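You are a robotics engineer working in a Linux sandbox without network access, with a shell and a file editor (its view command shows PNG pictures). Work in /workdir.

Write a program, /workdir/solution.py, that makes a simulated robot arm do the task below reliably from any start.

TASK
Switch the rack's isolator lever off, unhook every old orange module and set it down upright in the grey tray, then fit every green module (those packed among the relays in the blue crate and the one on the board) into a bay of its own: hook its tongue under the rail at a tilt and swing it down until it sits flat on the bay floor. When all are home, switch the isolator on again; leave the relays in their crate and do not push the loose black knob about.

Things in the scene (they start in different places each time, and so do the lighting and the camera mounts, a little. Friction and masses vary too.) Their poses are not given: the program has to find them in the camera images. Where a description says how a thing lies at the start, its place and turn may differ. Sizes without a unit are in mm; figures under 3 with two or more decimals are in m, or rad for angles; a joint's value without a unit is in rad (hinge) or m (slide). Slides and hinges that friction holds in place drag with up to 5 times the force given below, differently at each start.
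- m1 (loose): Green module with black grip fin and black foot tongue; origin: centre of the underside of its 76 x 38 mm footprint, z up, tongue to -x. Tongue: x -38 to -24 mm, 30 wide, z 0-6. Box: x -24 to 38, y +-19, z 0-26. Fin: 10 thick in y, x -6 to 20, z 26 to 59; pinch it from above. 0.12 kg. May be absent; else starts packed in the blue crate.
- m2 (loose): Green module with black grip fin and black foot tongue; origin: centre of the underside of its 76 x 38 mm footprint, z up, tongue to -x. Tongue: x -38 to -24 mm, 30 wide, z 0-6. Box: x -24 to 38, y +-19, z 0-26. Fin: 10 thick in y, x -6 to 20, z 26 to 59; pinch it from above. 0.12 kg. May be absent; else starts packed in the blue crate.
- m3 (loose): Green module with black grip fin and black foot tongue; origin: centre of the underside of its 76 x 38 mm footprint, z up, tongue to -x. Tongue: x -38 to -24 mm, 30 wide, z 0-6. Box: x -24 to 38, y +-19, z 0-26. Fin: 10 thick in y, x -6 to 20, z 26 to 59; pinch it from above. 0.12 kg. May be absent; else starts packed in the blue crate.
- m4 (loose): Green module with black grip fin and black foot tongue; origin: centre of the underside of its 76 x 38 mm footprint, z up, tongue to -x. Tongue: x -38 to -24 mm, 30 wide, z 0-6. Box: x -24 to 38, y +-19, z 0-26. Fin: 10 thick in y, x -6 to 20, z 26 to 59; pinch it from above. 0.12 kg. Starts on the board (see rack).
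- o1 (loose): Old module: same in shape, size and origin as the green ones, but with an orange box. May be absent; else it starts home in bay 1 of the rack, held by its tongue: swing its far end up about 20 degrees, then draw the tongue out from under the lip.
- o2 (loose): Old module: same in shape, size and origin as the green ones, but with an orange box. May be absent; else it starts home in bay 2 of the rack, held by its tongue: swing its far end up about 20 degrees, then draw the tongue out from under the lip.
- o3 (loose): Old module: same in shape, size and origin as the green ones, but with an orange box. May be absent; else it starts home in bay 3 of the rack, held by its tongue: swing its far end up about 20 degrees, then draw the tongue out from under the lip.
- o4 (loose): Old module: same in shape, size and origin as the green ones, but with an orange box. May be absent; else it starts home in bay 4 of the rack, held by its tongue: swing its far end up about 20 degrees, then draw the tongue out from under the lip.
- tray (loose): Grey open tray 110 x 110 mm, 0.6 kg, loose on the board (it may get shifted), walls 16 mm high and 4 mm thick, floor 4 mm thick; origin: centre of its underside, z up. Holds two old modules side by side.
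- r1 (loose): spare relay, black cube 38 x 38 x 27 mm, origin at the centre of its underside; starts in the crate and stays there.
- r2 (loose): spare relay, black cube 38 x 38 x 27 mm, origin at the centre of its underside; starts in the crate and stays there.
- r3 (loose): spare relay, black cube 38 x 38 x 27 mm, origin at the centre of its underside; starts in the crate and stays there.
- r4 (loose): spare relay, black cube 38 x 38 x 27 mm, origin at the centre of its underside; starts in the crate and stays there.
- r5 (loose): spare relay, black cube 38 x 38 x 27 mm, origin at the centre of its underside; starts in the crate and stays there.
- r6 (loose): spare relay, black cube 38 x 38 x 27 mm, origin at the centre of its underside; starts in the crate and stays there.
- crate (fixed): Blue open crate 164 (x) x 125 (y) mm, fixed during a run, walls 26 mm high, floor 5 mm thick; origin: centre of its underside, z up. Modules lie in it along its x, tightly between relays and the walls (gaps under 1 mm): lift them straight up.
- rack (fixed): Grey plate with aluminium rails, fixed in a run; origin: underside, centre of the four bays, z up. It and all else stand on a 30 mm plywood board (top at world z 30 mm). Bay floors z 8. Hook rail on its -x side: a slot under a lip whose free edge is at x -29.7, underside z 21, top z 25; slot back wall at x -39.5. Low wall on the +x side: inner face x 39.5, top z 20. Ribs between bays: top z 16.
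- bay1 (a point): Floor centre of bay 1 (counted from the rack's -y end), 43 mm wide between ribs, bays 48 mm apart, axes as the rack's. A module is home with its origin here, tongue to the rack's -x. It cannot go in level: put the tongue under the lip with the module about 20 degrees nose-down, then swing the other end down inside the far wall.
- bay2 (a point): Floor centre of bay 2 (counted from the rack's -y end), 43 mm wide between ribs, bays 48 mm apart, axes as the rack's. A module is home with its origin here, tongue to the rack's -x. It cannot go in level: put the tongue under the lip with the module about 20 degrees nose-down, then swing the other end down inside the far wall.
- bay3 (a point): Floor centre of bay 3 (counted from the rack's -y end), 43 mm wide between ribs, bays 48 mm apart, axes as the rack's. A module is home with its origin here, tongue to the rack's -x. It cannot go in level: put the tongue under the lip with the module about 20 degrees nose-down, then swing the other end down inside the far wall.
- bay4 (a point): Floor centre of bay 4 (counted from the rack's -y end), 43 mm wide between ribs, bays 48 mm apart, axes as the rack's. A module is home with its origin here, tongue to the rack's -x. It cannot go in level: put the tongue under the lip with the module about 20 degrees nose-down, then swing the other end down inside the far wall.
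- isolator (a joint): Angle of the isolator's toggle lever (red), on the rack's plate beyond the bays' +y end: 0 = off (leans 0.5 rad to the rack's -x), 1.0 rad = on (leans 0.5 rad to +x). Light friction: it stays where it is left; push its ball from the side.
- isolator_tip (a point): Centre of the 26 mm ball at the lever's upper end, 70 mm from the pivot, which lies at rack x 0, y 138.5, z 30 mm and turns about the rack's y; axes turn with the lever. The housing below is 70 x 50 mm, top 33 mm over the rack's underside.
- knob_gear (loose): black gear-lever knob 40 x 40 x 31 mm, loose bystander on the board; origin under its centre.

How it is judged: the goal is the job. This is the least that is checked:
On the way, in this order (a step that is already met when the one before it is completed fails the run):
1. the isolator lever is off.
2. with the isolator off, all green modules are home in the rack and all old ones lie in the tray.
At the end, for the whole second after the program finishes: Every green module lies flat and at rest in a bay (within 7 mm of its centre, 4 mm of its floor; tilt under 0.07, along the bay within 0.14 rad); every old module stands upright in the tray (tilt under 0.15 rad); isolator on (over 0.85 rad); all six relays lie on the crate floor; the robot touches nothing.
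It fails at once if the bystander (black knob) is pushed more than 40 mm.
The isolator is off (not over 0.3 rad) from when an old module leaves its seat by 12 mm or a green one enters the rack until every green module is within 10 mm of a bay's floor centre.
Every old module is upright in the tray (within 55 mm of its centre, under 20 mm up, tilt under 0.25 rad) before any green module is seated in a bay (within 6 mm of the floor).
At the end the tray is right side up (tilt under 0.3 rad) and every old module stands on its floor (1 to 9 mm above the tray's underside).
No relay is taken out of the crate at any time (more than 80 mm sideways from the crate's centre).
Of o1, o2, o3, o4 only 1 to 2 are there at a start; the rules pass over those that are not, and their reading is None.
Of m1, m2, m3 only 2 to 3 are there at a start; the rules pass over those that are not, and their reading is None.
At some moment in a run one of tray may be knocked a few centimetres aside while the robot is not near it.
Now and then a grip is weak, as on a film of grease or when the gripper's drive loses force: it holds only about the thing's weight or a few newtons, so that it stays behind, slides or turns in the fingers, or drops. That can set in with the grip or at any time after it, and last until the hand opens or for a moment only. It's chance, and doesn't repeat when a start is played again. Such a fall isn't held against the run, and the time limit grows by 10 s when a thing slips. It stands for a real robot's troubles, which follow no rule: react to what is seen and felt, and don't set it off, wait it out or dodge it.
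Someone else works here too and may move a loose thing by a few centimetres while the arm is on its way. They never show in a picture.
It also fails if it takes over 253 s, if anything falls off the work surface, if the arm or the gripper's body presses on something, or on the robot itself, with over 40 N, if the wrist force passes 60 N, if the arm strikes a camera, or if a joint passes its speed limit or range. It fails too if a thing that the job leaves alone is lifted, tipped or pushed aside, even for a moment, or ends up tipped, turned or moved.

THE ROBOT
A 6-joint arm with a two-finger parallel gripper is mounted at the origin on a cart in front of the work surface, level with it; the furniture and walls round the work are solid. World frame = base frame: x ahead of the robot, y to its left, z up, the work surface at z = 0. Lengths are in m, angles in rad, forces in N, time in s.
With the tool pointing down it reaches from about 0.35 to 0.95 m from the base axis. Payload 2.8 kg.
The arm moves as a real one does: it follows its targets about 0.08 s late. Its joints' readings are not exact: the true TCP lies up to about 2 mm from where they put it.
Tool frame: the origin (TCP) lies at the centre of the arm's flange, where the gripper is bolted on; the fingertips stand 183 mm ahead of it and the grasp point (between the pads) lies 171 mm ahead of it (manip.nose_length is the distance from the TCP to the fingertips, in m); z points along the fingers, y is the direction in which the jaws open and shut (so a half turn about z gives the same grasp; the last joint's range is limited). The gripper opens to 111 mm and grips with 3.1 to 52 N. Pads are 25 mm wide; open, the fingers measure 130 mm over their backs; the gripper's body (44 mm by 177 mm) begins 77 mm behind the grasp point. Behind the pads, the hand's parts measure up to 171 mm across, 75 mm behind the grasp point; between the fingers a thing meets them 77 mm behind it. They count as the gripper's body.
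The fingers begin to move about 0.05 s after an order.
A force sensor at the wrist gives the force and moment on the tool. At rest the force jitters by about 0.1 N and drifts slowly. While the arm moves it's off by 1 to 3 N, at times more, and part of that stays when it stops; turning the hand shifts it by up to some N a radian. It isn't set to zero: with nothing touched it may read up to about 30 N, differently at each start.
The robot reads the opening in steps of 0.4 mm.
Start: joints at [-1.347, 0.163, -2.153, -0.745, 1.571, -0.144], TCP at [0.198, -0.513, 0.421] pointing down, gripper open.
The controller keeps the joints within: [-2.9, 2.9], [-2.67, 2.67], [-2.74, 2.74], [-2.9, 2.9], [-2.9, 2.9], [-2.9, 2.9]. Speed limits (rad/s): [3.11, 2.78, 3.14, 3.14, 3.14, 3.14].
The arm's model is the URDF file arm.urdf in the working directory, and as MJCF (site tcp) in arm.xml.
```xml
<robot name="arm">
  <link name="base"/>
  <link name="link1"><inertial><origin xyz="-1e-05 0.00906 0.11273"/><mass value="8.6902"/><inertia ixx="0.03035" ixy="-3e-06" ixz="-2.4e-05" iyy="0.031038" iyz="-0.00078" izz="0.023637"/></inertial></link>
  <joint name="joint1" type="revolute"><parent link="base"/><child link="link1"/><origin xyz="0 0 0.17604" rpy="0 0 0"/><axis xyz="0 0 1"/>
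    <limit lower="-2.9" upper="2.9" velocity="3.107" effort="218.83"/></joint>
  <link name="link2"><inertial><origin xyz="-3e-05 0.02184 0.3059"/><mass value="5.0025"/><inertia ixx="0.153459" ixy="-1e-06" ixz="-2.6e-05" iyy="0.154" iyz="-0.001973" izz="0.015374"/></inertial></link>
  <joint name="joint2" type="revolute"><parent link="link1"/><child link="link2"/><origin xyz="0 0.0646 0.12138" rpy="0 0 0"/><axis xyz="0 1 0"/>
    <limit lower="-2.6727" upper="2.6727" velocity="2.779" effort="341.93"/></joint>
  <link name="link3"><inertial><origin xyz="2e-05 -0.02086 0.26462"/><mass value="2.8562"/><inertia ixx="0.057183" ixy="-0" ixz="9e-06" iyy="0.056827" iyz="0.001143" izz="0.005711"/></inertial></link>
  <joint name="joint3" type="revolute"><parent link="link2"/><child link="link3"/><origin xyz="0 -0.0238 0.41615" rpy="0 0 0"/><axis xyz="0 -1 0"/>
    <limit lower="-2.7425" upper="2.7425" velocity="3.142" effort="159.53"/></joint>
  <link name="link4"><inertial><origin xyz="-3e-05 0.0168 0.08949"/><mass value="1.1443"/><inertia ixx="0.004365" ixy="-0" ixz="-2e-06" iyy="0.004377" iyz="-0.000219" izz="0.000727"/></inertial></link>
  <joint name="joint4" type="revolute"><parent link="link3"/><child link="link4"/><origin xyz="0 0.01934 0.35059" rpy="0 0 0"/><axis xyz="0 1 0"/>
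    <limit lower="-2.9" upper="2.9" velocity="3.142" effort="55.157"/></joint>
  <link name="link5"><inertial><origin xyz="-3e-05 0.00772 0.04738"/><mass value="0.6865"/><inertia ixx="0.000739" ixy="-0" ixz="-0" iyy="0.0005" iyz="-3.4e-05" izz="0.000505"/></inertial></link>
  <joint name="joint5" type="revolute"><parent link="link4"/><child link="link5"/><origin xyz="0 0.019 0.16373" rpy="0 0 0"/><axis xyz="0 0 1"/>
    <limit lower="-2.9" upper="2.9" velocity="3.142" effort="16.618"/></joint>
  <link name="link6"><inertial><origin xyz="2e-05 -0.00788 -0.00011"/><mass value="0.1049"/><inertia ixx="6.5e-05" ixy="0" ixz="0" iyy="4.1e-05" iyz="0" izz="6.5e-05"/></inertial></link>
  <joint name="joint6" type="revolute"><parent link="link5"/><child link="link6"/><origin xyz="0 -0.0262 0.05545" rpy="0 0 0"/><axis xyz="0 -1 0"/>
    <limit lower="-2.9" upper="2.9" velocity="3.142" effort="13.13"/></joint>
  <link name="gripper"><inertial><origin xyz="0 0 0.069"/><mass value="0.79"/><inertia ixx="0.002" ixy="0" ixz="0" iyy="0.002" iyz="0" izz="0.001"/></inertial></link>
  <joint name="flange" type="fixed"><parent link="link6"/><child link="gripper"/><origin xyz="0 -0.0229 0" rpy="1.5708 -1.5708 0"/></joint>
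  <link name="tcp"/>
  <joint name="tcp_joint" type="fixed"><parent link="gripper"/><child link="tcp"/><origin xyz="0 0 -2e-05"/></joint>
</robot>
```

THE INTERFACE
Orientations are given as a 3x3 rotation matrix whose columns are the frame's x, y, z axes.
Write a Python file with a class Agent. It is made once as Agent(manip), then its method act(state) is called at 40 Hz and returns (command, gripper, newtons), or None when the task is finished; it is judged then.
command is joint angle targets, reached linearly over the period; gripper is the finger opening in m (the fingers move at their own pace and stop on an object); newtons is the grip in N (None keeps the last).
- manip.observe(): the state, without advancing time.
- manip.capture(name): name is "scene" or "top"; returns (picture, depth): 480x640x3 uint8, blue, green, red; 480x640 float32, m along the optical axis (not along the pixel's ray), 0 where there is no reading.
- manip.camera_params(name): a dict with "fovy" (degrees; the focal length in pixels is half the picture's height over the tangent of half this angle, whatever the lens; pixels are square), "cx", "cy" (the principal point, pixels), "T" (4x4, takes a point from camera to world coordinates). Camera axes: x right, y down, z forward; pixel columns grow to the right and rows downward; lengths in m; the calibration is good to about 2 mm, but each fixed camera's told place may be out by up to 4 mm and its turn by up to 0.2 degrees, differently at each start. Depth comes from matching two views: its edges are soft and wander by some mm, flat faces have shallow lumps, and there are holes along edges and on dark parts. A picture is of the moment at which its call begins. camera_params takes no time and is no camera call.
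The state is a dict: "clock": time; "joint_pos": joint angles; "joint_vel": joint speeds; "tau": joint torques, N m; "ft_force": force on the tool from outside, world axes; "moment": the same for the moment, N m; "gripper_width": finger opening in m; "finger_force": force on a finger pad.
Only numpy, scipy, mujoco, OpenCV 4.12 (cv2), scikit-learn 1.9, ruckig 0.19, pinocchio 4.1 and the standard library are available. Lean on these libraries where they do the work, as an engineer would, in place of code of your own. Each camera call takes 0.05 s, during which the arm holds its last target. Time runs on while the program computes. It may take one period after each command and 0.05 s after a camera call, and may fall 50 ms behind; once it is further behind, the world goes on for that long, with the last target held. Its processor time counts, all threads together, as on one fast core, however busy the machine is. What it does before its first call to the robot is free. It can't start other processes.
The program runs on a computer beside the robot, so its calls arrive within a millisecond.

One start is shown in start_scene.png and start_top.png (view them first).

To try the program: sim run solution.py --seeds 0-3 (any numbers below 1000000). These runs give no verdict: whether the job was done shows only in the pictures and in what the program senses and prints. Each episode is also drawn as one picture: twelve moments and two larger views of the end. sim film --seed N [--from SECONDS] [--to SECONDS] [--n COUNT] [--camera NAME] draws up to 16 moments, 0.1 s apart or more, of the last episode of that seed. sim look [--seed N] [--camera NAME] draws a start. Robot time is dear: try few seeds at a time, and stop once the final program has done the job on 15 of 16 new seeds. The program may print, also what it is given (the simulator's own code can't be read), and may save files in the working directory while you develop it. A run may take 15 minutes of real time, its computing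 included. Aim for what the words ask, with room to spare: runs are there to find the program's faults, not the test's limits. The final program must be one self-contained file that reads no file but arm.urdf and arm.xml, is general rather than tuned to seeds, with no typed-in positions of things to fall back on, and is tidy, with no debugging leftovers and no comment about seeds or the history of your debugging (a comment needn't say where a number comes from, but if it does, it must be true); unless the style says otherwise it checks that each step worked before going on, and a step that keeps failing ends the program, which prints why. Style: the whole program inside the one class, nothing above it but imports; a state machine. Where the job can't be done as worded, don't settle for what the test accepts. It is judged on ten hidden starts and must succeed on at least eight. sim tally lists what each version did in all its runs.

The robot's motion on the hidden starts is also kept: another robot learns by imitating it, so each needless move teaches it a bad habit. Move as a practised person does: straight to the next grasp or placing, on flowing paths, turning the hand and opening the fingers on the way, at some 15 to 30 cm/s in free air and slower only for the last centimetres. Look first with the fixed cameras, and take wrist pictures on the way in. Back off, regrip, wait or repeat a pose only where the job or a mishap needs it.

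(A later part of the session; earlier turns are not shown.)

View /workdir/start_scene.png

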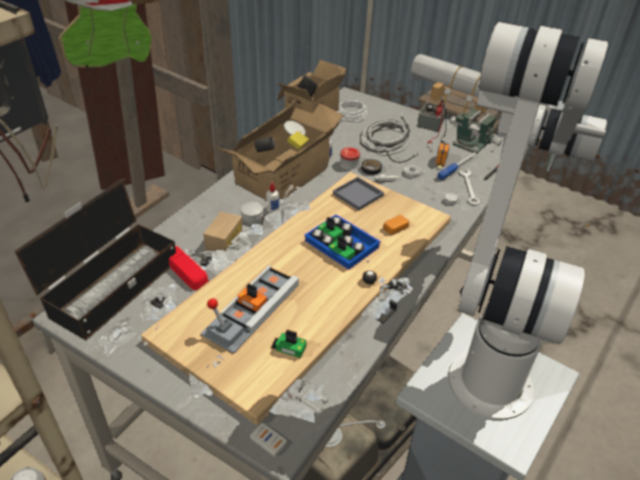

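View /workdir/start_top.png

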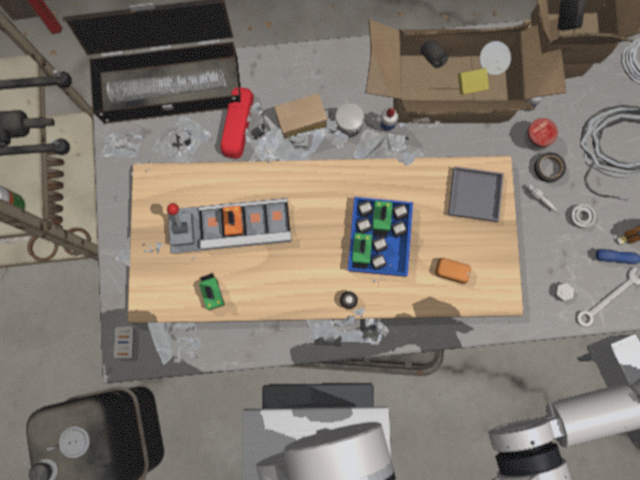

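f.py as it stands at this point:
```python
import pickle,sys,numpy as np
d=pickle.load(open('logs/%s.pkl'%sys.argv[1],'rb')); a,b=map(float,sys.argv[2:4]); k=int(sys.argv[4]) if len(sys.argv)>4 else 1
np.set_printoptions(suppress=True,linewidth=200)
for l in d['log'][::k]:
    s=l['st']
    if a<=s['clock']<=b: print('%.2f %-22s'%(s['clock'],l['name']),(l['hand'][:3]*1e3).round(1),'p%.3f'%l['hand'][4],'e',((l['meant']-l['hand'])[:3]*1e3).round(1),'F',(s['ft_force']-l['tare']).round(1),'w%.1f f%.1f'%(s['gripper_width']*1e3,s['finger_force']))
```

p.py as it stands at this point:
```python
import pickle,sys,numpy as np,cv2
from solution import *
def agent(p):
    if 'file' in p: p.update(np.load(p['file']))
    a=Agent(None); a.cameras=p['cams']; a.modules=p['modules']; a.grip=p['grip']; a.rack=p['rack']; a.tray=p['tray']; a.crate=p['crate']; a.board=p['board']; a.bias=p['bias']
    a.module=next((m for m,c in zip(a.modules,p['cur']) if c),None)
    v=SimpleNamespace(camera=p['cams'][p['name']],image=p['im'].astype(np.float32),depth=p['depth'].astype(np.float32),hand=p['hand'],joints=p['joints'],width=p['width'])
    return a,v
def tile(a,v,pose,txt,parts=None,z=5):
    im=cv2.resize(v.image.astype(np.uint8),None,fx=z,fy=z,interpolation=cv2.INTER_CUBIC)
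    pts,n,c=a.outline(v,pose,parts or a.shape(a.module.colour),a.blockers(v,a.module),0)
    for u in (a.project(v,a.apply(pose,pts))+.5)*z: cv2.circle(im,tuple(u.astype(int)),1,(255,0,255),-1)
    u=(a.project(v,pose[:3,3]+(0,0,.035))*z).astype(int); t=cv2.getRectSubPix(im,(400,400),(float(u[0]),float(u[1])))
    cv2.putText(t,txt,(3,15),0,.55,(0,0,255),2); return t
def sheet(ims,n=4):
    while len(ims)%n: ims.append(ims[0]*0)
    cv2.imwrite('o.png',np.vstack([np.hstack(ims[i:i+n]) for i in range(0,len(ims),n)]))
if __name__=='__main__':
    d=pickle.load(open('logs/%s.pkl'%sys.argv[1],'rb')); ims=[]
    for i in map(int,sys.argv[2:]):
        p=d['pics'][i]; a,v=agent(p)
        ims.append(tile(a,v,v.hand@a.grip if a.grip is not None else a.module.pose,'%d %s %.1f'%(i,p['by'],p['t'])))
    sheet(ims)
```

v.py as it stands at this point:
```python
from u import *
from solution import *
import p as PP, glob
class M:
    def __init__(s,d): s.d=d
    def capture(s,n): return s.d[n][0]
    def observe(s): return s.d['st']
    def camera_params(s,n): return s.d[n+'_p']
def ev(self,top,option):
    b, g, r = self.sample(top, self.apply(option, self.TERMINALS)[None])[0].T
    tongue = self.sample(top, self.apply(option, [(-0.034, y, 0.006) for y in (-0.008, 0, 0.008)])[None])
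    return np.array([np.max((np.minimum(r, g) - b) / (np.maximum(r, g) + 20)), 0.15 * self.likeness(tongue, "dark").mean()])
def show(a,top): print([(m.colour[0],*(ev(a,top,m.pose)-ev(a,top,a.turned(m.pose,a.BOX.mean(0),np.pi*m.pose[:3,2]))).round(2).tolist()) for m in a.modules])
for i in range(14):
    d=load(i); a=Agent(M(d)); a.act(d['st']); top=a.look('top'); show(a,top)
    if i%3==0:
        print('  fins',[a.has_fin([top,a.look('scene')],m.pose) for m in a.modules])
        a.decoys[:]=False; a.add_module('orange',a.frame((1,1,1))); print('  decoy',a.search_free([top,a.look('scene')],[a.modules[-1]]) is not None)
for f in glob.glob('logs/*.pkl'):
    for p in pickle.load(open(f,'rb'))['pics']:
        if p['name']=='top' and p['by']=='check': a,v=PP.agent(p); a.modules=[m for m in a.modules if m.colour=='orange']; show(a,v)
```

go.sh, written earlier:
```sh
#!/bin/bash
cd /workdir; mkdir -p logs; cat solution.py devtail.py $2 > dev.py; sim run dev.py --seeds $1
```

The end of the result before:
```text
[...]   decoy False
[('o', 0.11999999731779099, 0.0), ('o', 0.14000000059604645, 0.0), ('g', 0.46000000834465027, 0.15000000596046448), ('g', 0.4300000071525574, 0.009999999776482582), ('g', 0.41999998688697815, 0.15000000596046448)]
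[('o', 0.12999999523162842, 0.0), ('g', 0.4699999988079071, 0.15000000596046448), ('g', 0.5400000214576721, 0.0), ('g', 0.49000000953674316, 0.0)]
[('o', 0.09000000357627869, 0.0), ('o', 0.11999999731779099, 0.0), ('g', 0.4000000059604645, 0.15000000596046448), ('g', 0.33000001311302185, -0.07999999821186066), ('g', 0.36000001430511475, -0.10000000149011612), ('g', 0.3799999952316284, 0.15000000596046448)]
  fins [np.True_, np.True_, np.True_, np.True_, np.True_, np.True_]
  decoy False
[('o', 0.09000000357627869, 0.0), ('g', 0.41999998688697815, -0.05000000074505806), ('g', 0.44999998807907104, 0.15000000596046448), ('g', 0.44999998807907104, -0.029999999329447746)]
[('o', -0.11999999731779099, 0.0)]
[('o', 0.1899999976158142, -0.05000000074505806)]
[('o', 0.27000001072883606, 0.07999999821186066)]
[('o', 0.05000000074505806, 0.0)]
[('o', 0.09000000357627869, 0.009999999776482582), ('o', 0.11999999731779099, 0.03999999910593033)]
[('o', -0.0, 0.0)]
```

```bash
cd /workdir; ./go.sh 9,12,13,14 drop.py
```

```text
seed 9: ran (101.09 s, 7.52 s of it while the program computed)
  peaks (forces smoothed over 0.04 s; joint_speed as a share of its limit): {'wrist_N': 25.75, 'joint_speed': 0.73}; upsets: ['m4 was moved 22 mm at 2.7 s', 'tray knocked at 41.4 s']
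  printed:
    12.2 forced drop of 0 [ 0.59  -0.059  0.164]
    12.6 s, stow: the module slipped out of the fingers.
    38.8 forced drop of 1 [ 0.577 -0.138  0.16 ]
    39.1 s, stow: the module slipped out of the fingers.
    61.9 forced drop of 4 [ 0.538 -0.04   0.157]
    62.3 s, hook: the module slipped out of the fingers.
    key 244010 done [np.True_, np.True_, True, True, True] tries [2, 1, 0, 0, 2] lever 1 bias [-4.9 -0.4  0. ]
seed 12: stopped at 105.48 s: the force at the wrist passed 60 N (105.48 s, 4.63 s of it while the program computed)
  peaks (forces smoothed over 0.04 s; joint_speed as a share of its limit): {'wrist_N': 62.93, 'joint_speed': 0.61}; upsets: ['tray knocked at 10.1 s']
  printed:
    11.3 forced drop of 0 [0.595 0.122 0.166]
    11.6 s, stow: the module slipped out of the fingers.
    36.2 forced drop of 4 [0.554 0.006 0.125]
    36.6 s, hook: the module slipped out of the fingers.
    71.5 forced drop of 2 [0.542 0.21  0.156]
    71.8 s, hook: the module slipped out of the fingers.
    80.4 s, turn_up: the hand met something.
    87.2 s, turn_up: the hand met something.
    89.9 s, recover: the hand met something.
    96.3 s, turn_up: the hand met something.
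    99.0 s, recover: the hand met something.
    105.4 s, turn_up: the hand met something.
    Stopped: one green module keeps failing: the hand met something.
    key 253318 done [np.True_, np.True_, False, True, True, True] tries [1, 0, 7, 0, 1, 0] lever 0 bias [-0.9 -1.4  0. ]
seed 13: ran (75.42 s, 7.72 s of it while the program computed)
  peaks (forces smoothed over 0.04 s; joint_speed as a share of its limit): {'wrist_N': 25.59, 'joint_speed': 0.6}; upsets: ['m4 was moved 32 mm at 2.5 s', 'tray knocked at 51.2 s']
  printed:
    11.1 forced drop of 0 [0.597 0.233 0.135]
    11.5 s, stow: the module slipped out of the fingers.
    30.0 forced drop of 3 [0.585 0.128 0.125]
    30.3 s, hook: the module slipped out of the fingers.
    52.5 forced drop of 2 [0.451 0.154 0.151]
    52.8 s, hook: the module slipped out of the fingers.
    65.0 s, seat: the tongue did not meet the back of the slot where it should.
    key 271462 done [np.True_, True, True, True] tries [1, 0, 2, 1] lever 1 bias [-2.1  0.4  0. ]
seed 14: ran (36.77 s, 4.54 s of it while the program computed)
  peaks (forces smoothed over 0.04 s; joint_speed as a share of its limit): {'wrist_N': 12.06, 'joint_speed': 0.48}; upsets: ['tray knocked at 23.8 s']
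  printed:
    11.8 forced drop of 0 [ 0.514 -0.12   0.165]
    12.1 s, stow: the module slipped out of the fingers.
    29.5 forced drop of 1 [ 0.497 -0.185  0.162]
    29.9 s, stow: the module slipped out of the fingers.
    Stopped: one orange module cannot be found.
    key 247714 done [np.True_, False, False, False, False, False] tries [1, 1, 0, 0, 0, 0] lever 0 bias [ 2.6 -3.8  0. ]
seed 9 drawn, picture: /workdir/pics/film_37_9.png
seed 12 drawn, picture: /workdir/pics/film_37_12.png
seed 13 drawn, picture: /workdir/pics/film_37_13.png
seed 14 drawn, picture: /workdir/pics/film_37_14.png
4 run
```

```bash
cd /workdir; grep -E 'FREE|crowd' logs/253318.txt | tail -12;  tail -45 logs/247714.txt | grep -v agree; python f.py 253318 79.8 80.8 3; python f.py 253318 86.6 90.2 4; python f.py 253318 104.9 106 1; cat > v.py <<'E'
from p import *
ims=[]
for k in sys.argv[1:]:
    d=pickle.load(open('logs/%s.pkl'%k,'rb')); P=d['pics']
    for i,p in enumerate(P):
        if p['by']=='recover' and p['name']=='top':
            pose=[m for m,c in zip(P[min(i+2,len(P)-1)]['modules'],p['cur']) if c][0].pose
            if k=='247714' and i>10: pose=Agent.frame((.5,-.26,.03))
            for j in (i,i+1):
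                a,v=agent(P[j]); ims.append(tile(a,v,pose,'%s %d %.1f'%(k,j,p['t']),z=4))
sheet(ims[-16:])
E
python v.py 253318 247714
```

View /workdir/o.png

```text
13.64    crowd pinchable 0
39.13   FREE [ 0.567  0.046  0.054  0.056  0.295 -0.257]
39.13    crowd pinchable 0
73.97   FREE [ 0.701  0.221  0.048  2.551 -0.027 -1.544]
73.97    crowd box_grasp 8
73.97    crowd box_grasp 8
83.33    crowd box_grasp 19
83.33    crowd box_grasp 19
91.50    crowd box_grasp 24
91.50    crowd box_grasp 24
100.60    crowd box_grasp 23
100.60    crowd box_grasp 23
30.25   refine rests_at d [-3.7  2.   0. ] [0. 0. 0.] share 0.185
31.85 LOOK 14 top recover
31.85 LOOK 15 scene recover
31.85   search grey [  8.8 -30.9  -0. ] 0.612
31.85   refine fit_tray d [ 0.2 -0.7  0. ] [0.    0.    0.014] share 0.759
31.85   search orange [  4.9 -12.5  -0. ] 0.658
31.85   refine update_tray d [ 0.1 -1.2  0. ] [0.    0.    0.141] share 0.963
31.85   refine find_again d [ 0.2  0.1 -1.2] [ 0.01   0.002 -0.008] share 0.936
31.85   refine find_again d [-2.7 -3.2 -4.1] [-0.024  0.071  0.005] share 0.283
31.85   refine find_again d [ 0.1 -1.1 -0.1] [-0.029 -0.003  0.   ] share 0.946
31.85   refine find_again d [-0.4  0.4  0.2] [ 0.006  0.013 -0.015] share 0.89
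31.85   refine find_again d [-0.4  0.5  0.4] [ 0.011  0.009 -0.017] share 0.865
31.85   refine find_again d [-0.5  0.4 -0.3] [ 0.012  0.02  -0.02 ] share 0.819
31.85   FREE None
33.84 LOOK 16 top recover
33.84 LOOK 17 scene recover
33.84   search grey [-0.  0.  0.] 0.776
33.84   refine fit_tray d [-0.   0.1  0. ] [0. 0. 0.] share 0.767
33.84   refine find_again d [ 0.2  0.1 -1.2] [ 0.009  0.005 -0.009] share 0.929
33.84   refine find_again d [-2.5 -3.2 -3.7] [-0.026  0.061  0.004] share 0.281
33.84   refine find_again d [ 0.  -1.1 -0. ] [-0.027 -0.004  0.003] share 0.946
33.84   refine find_again d [-0.4  0.4  0.2] [ 0.008  0.014 -0.014] share 0.916
33.84   refine find_again d [-0.5  0.6  0.4] [ 0.011  0.015 -0.016] share 0.877
33.84   refine find_again d [-0.4  0.5 -0.3] [ 0.015  0.018 -0.015] share 0.805
33.84   FREE None
79.83 turn_up/close          [682.6 206.5  55.1] p-0.151 e [-0.4 -0.4 -0.3] F [-2.7  4.   2.3] w93.5 f2.1
79.90 turn_up/close          [682.  208.   54.3] p-0.154 e [ 0.2 -1.7 -0.4] F [-17.1   8.3   8.2] w86.6 f8.9
79.97 turn_up/close          [680.5 209.6  53.9] p-0.153 e [ 1.  -2.8 -0.2] F [-22.5   1.8  16.1] w81.9 f10.3
80.05 turn_up/close          [678.8 211.8  53.4] p-0.156 e [ 1.7 -4.4  0.2] F [-19.2  28.2   8.2] w73.6 f15.9
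80.12 turn_up/close          [678.4 214.3  54.2] p-0.161 e [ 1.2 -6.2 -0.6] F [ 3.5 25.4 -4.4] w62.1 f43.8
80.20 turn_up/close          [678.4 214.2  54.3] p-0.161 e [ 0.2 -5.5 -0.7] F [ 7.8 24.2 -8.5] w62.1 f45.0
80.28 turn_up/close          [678.3 214.1  54.4] p-0.162 e [-0.6 -4.8 -0.7] F [ 14.5  26.7 -12.3] w62.1 f48.0
80.35 turn_up/close          [678.2 214.1  54.4] p-0.162 e [-1.  -4.5 -0.7] F [ 18.4  28.1 -12.1] w62.1 f50.0
80.42 recover/release        [678.2 214.2  54.4] p-0.162 e [-1.1 -4.3 -0.7] F [ 18.3  27.5 -11.9] w62.1 f50.0
80.50 recover/release        [679.  214.1  54.1] p-0.153 e [-0.4 -0.7 -0.6] F [12.4  7.   5.1] w65.0 f5.8
80.58 recover                [678.3 213.5  53. ] p-0.149 e [0.7 1.  0.4] F [-5.2 -4.2 -4. ] w72.6 f0.0
80.65 recover                [679.3 213.6  53.6] p-0.149 e [-0.2  1.1 -0.1] F [-3.3 -3.8 -2.4] w80.9 f0.0
80.72 recover                [679.2 213.7  54.4] p-0.149 e [-0.1  1.  -0.1] F [-4.8 -4.5 -3.7] w83.4 f0.0
80.80 recover                [679.1 213.8  57.3] p-0.150 e [-0.2  0.5 -0.4] F [-2.5 -5.  -5.3] w84.1 f1.1
86.67 turn_up/reach_in       [677.4 209.7  89.6] p-0.151 e [-0.3 -0.6 -0. ] F [ 0.7 -0.8 -0. ] w96.0 f0.0
86.78 turn_up/reach_in       [677.6 210.3  86.2] p-0.151 e [-0.3 -0.6 -0.1] F [ 0.4 -1.3  0.3] w96.0 f0.0
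86.88 turn_up/reach_in       [677.8 210.8  82.7] p-0.151 e [-0.3 -0.6 -0.1] F [-0.  -1.4 -0.2] w96.0 f0.0
86.97 turn_up/reach_in       [678.  211.3  79.3] p-0.151 e [-0.3 -0.6 -0. ] F [ 0.  -1.7 -0.3] w96.0 f0.0
87.08 turn_up/reach_in       [678.2 211.8  75.8] p-0.151 e [-0.3 -0.6 -0.1] F [-0.1 -1.4  0.1] w96.0 f0.0
87.17 turn_up/reach_in       [678.4 212.4  72.4] p-0.151 e [-0.3 -0.6 -0.1] F [-1.7 -2.8  7.5] w96.0 f4.4
87.28 recover/release        [679.2 212.3  72.1] p-0.153 e [-1.3 -0.6 -0.1] F [-22.6 -17.1  32.6] w97.1 f17.4
87.38 recover                [679.3 211.7  73.4] p-0.151 e [-1.5 -0.2 -0.5] F [  4.    9.8 -17.3] w106.1 f0.0
87.47 recover                [677.6 212.1  73.6] p-0.150 e [ 0.1 -0.6 -0.4] F [  3.3  10.  -17.6] w109.4 f0.0
87.58 recover                [676.8 211.4  75.4] p-0.149 e [ 0.8 -0.2  0. ] F [  3.5  10.4 -18. ] w110.1 f0.0
87.67 recover                [676.8 209.7  82.1] p-0.149 e [ 0.4  0.4 -0.1] F [  4.2  10.4 -18.5] w110.1 f0.0
87.78 recover                [676.2 207.8  93. ] p-0.148 e [0.5 0.7 0.4] F [  4.1  10.8 -17.7] w110.1 f0.0
87.88 recover                [675.4 205.7 106.9] p-0.148 e [0.6 0.7 0.6] F [  2.9  10.1 -18.8] w110.1 f0.0
87.97 recover                [674.8 203.7 121.4] p-0.148 e [0.5 0.6 0.4] F [  3.8   9.  -17.4] w110.1 f0.0
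88.08 recover                [674.5 202.1 133.6] p-0.149 e [0.2 0.4 0.1] F [  2.8  10.2 -16.9] w110.1 f0.0
88.17 recover/travel         [674.1 201.  140.8] p-0.149 e [0.2 0.4 0.1] F [  3.4   9.7 -17.1] w110.1 f0.0
88.28 recover/travel         [674.  200.9 144.3] p-0.150 e [ 0.   0.  -0.6] F [  3.9   9.9 -17.8] w107.2 f0.0
88.38 recover/travel         [673.1 197.8 148.4] p-0.149 e [-0.4  0.6 -1.5] F [  5.   10.2 -18.6] w96.7 f0.0
88.47 recover/travel         [668.3 189.9 157. ] p-0.145 e [-0.   0.7 -0.9] F [  4.9  10.3 -16.9] w84.5 f0.0
88.58 recover/travel         [660.  175.6 171.7] p-0.138 e [0.1 0.4 0.6] F [  5.   11.7 -17.9] w72.2 f0.0
88.67 recover/travel         [648.2 155.  190.7] p-0.128 e [0.3 0.2 1.6] F [  3.4   9.7 -17.2] w59.9 f0.0
88.78 recover/travel         [634.8 131.5 209.3] p-0.117 e [0.4 0.  1.6] F [  4.2  10.9 -15.3] w47.7 f0.0
88.88 recover/travel         [621.2 107.  222.8] p-0.108 e [0.3 0.2 0.5] F [  3.7  10.2 -16.8] w37.9 f0.0
88.97 recover/travel         [607.9  82.6 229.7] p-0.100 e [-0.2  0.2 -1. ] F [  3.8   9.9 -16.8] w36.1 f0.0
89.08 recover/travel         [593.8  58.2 231. ] p-0.089 e [ 0.1  0.2 -1.2] F [  3.   10.2 -16.1] w36.1 f0.0
89.17 recover/travel         [580.1  33.9 230.9] p-0.079 e [ 0.   0.2 -0.8] F [  3.6   9.  -17.5] w36.1 f0.0
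89.28 recover/travel         [566.2   9.5 230.3] p-0.067 e [ 0.2  0.1 -0.2] F [  3.1  10.3 -18.9] w36.1 f0.0
89.38 recover/travel         [552.5 -14.9 230.3] p-0.057 e [ 0.1  0.1 -0.3] F [  3.2  10.3 -16.1] w36.1 f0.0
89.47 recover/travel         [538.6 -39.2 230.2] p-0.046 e [ 0.3  0.1 -0.2] F [  4.    9.9 -17.5] w36.1 f0.0
89.58 recover/travel         [524.9 -63.6 230.2] p-0.036 e [ 0.3  0.1 -0.2] F [  4.6  10.3 -16.4] w36.1 f0.0
89.67 recover/travel         [511.1 -87.9 230.2] p-0.025 e [ 0.3  0.  -0.2] F [  3.   10.5 -16.8] w36.1 f0.0
89.78 recover/travel         [ 498.2 -110.5  230.1] p-0.015 e [ 0.3 -0.2 -0.1] F [  2.8   9.3 -16.6] w36.1 f0.0
89.88 recover/release        [ 487.8 -128.6  230.1] p-0.007 e [ 0.4 -0.2 -0.1] F [  2.4   9.8 -18.4] w36.1 f0.0
89.97 recover/release        [ 485.5 -135.   230.7] p-0.007 e [ 1.1  1.6 -1.3] F [  3.8   9.5 -17.6] w38.6 f0.0
90.08 recover/travel         [ 486.9 -133.8  229.8] p-0.005 e [-0.1  0.3 -0.7] F [ 0.6  0.4 -0.1] w49.5 f0.0
90.17 recover/travel         [ 486.6 -134.6  230.3] p-0.005 e [-0.3  0.3 -0.7] F [ 0.1  1.1 -0. ] w46.2 f0.0
104.90 turn_up/reach_in       [676.1 209.8  91.3] p-0.151 e [-0.3 -0.5 -0.1] F [-0.3  0.1 -0. ] w96.0 f0.0
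104.92 turn_up/reach_in       [676.2 209.8  90.5] p-0.151 e [-0.4 -0.4 -0.1] F [-0.7 -1.   0.1] w96.0 f0.0
104.95 turn_up/reach_in       [676.3 209.8  89.6] p-0.151 e [-0.4 -0.3 -0.1] F [-0.1 -0.5 -0.7] w96.0 f0.0
104.97 turn_up/reach_in       [676.4 209.8  88.8] p-0.151 e [-0.4 -0.2 -0.1] F [-0.5 -0.3 -0.1] w96.0 f0.0
105.00 turn_up/reach_in       [676.5 209.8  87.9] p-0.151 e [-0.5 -0.2 -0.1] F [-0.5 -1.   0.2] w96.0 f0.0
105.03 turn_up/reach_in       [676.6 209.9  87. ] p-0.151 e [-0.5 -0.  -0.1] F [-0.2 -0.4  0.2] w96.0 f0.0
105.05 turn_up/reach_in       [676.7 209.9  86.1] p-0.151 e [-0.5  0.  -0.1] F [-0.1 -0.8  0.4] w96.0 f0.0
105.08 turn_up/reach_in       [676.7 210.1  85.3] p-0.151 e [-0.5 -0.1 -0.1] F [ 0.1 -0.3 -0.2] w96.0 f0.0
105.10 turn_up/reach_in       [676.8 210.3  84.4] p-0.151 e [-0.4 -0.2 -0.1] F [ 0.3 -0.2 -0.1] w96.0 f0.0
105.12 turn_up/reach_in       [676.8 210.6  83.6] p-0.151 e [-0.4 -0.3 -0.1] F [ 0.3 -0.4 -0. ] w96.0 f0.0
105.15 turn_up/reach_in       [676.8 210.9  82.7] p-0.151 e [-0.3 -0.5 -0.1] F [ 0.6 -0.7 -0.5] w96.0 f0.0
105.17 turn_up/reach_in       [676.8 211.1  81.8] p-0.151 e [-0.3 -0.6 -0.1] F [-0.1 -0.3 -0.2] w96.0 f0.0
105.20 turn_up/reach_in       [676.9 211.2  81. ] p-0.151 e [-0.3 -0.6 -0.1] F [-0.3 -0.2 -0.2] w96.0 f0.0
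105.22 turn_up/reach_in       [677.  211.3  80.1] p-0.151 e [-0.3 -0.6 -0. ] F [-0.4  0.1 -0.4] w96.0 f0.0
105.25 turn_up/reach_in       [677.  211.4  79.2] p-0.151 e [-0.3 -0.6 -0. ] F [ 0.1 -0.3 -0.3] w96.0 f0.0
105.28 turn_up/reach_in       [677.1 211.5  78.3] p-0.151 e [-0.3 -0.5 -0. ] F [-0.1 -0.2 -0.4] w96.0 f0.0
105.30 turn_up/reach_in       [677.2 211.5  77.5] p-0.151 e [-0.3 -0.4 -0. ] F [-0.3 -0.5 -0. ] w96.0 f0.0
105.33 turn_up/reach_in       [677.3 211.5  76.6] p-0.151 e [-0.4 -0.3 -0.1] F [-0.4 -0.7  0.2] w96.0 f0.0
105.35 turn_up/reach_in       [677.4 211.5  75.8] p-0.151 e [-0.4 -0.2 -0.1] F [-0.7 -0.3  0.2] w96.0 f0.0
105.38 turn_up/reach_in       [677.5 211.5  74.9] p-0.151 e [-0.5 -0.1 -0.1] F [-0.8 -0.6 -0.1] w96.0 f0.0
105.40 turn_up/reach_in       [677.6 211.6  74. ] p-0.151 e [-0.5 -0.  -0.1] F [-1.5 -0.7  2.3] w96.0 f1.5
105.42                        [677.9 211.7  73.6] p-0.152 e [-0.7 -0.1 -0.5] F [-16.2  -5.8  24.5] w96.0 f12.6
```

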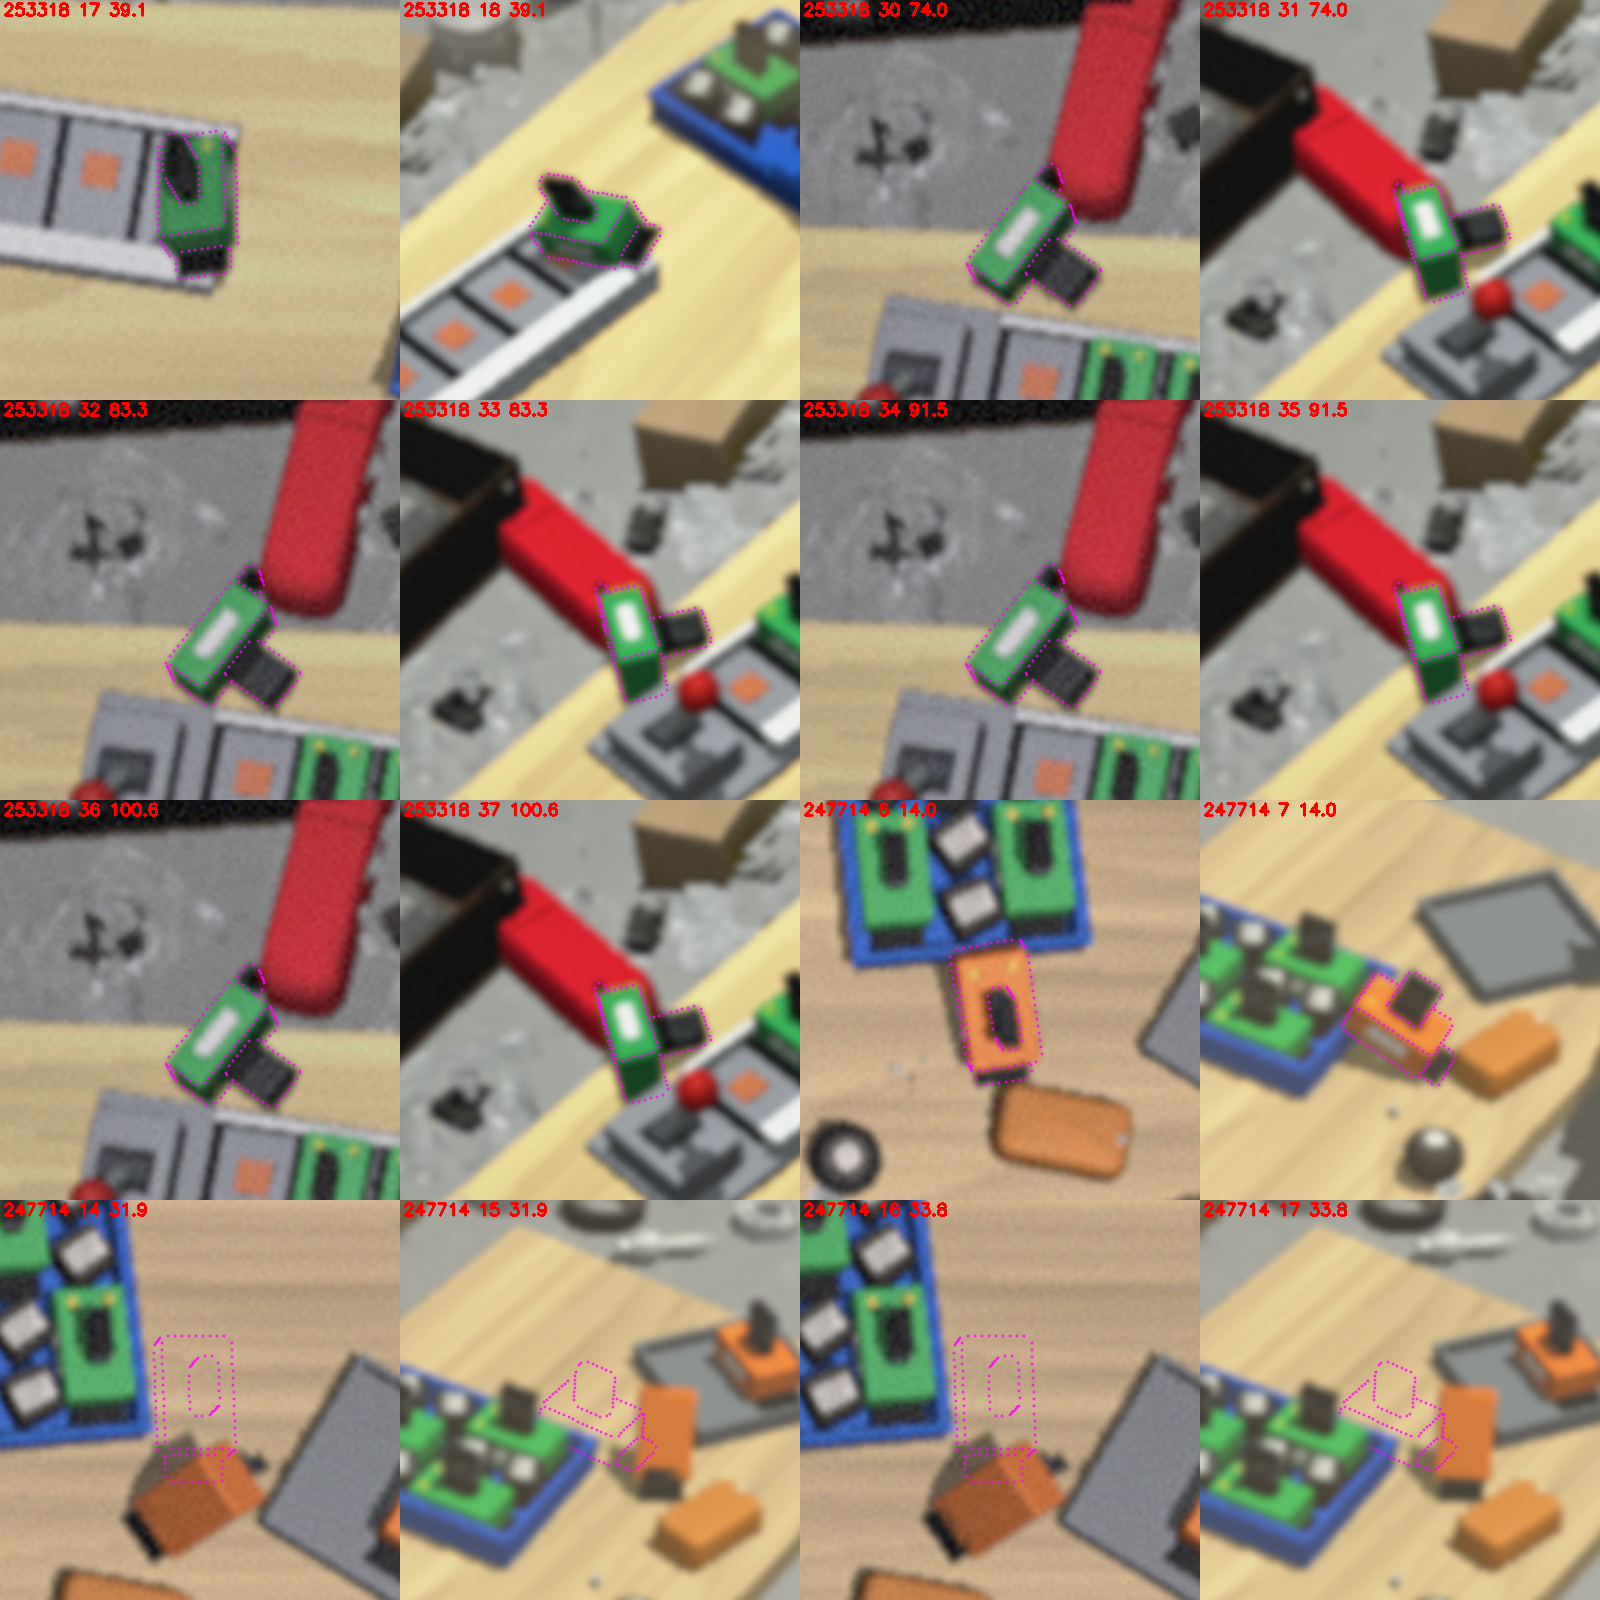

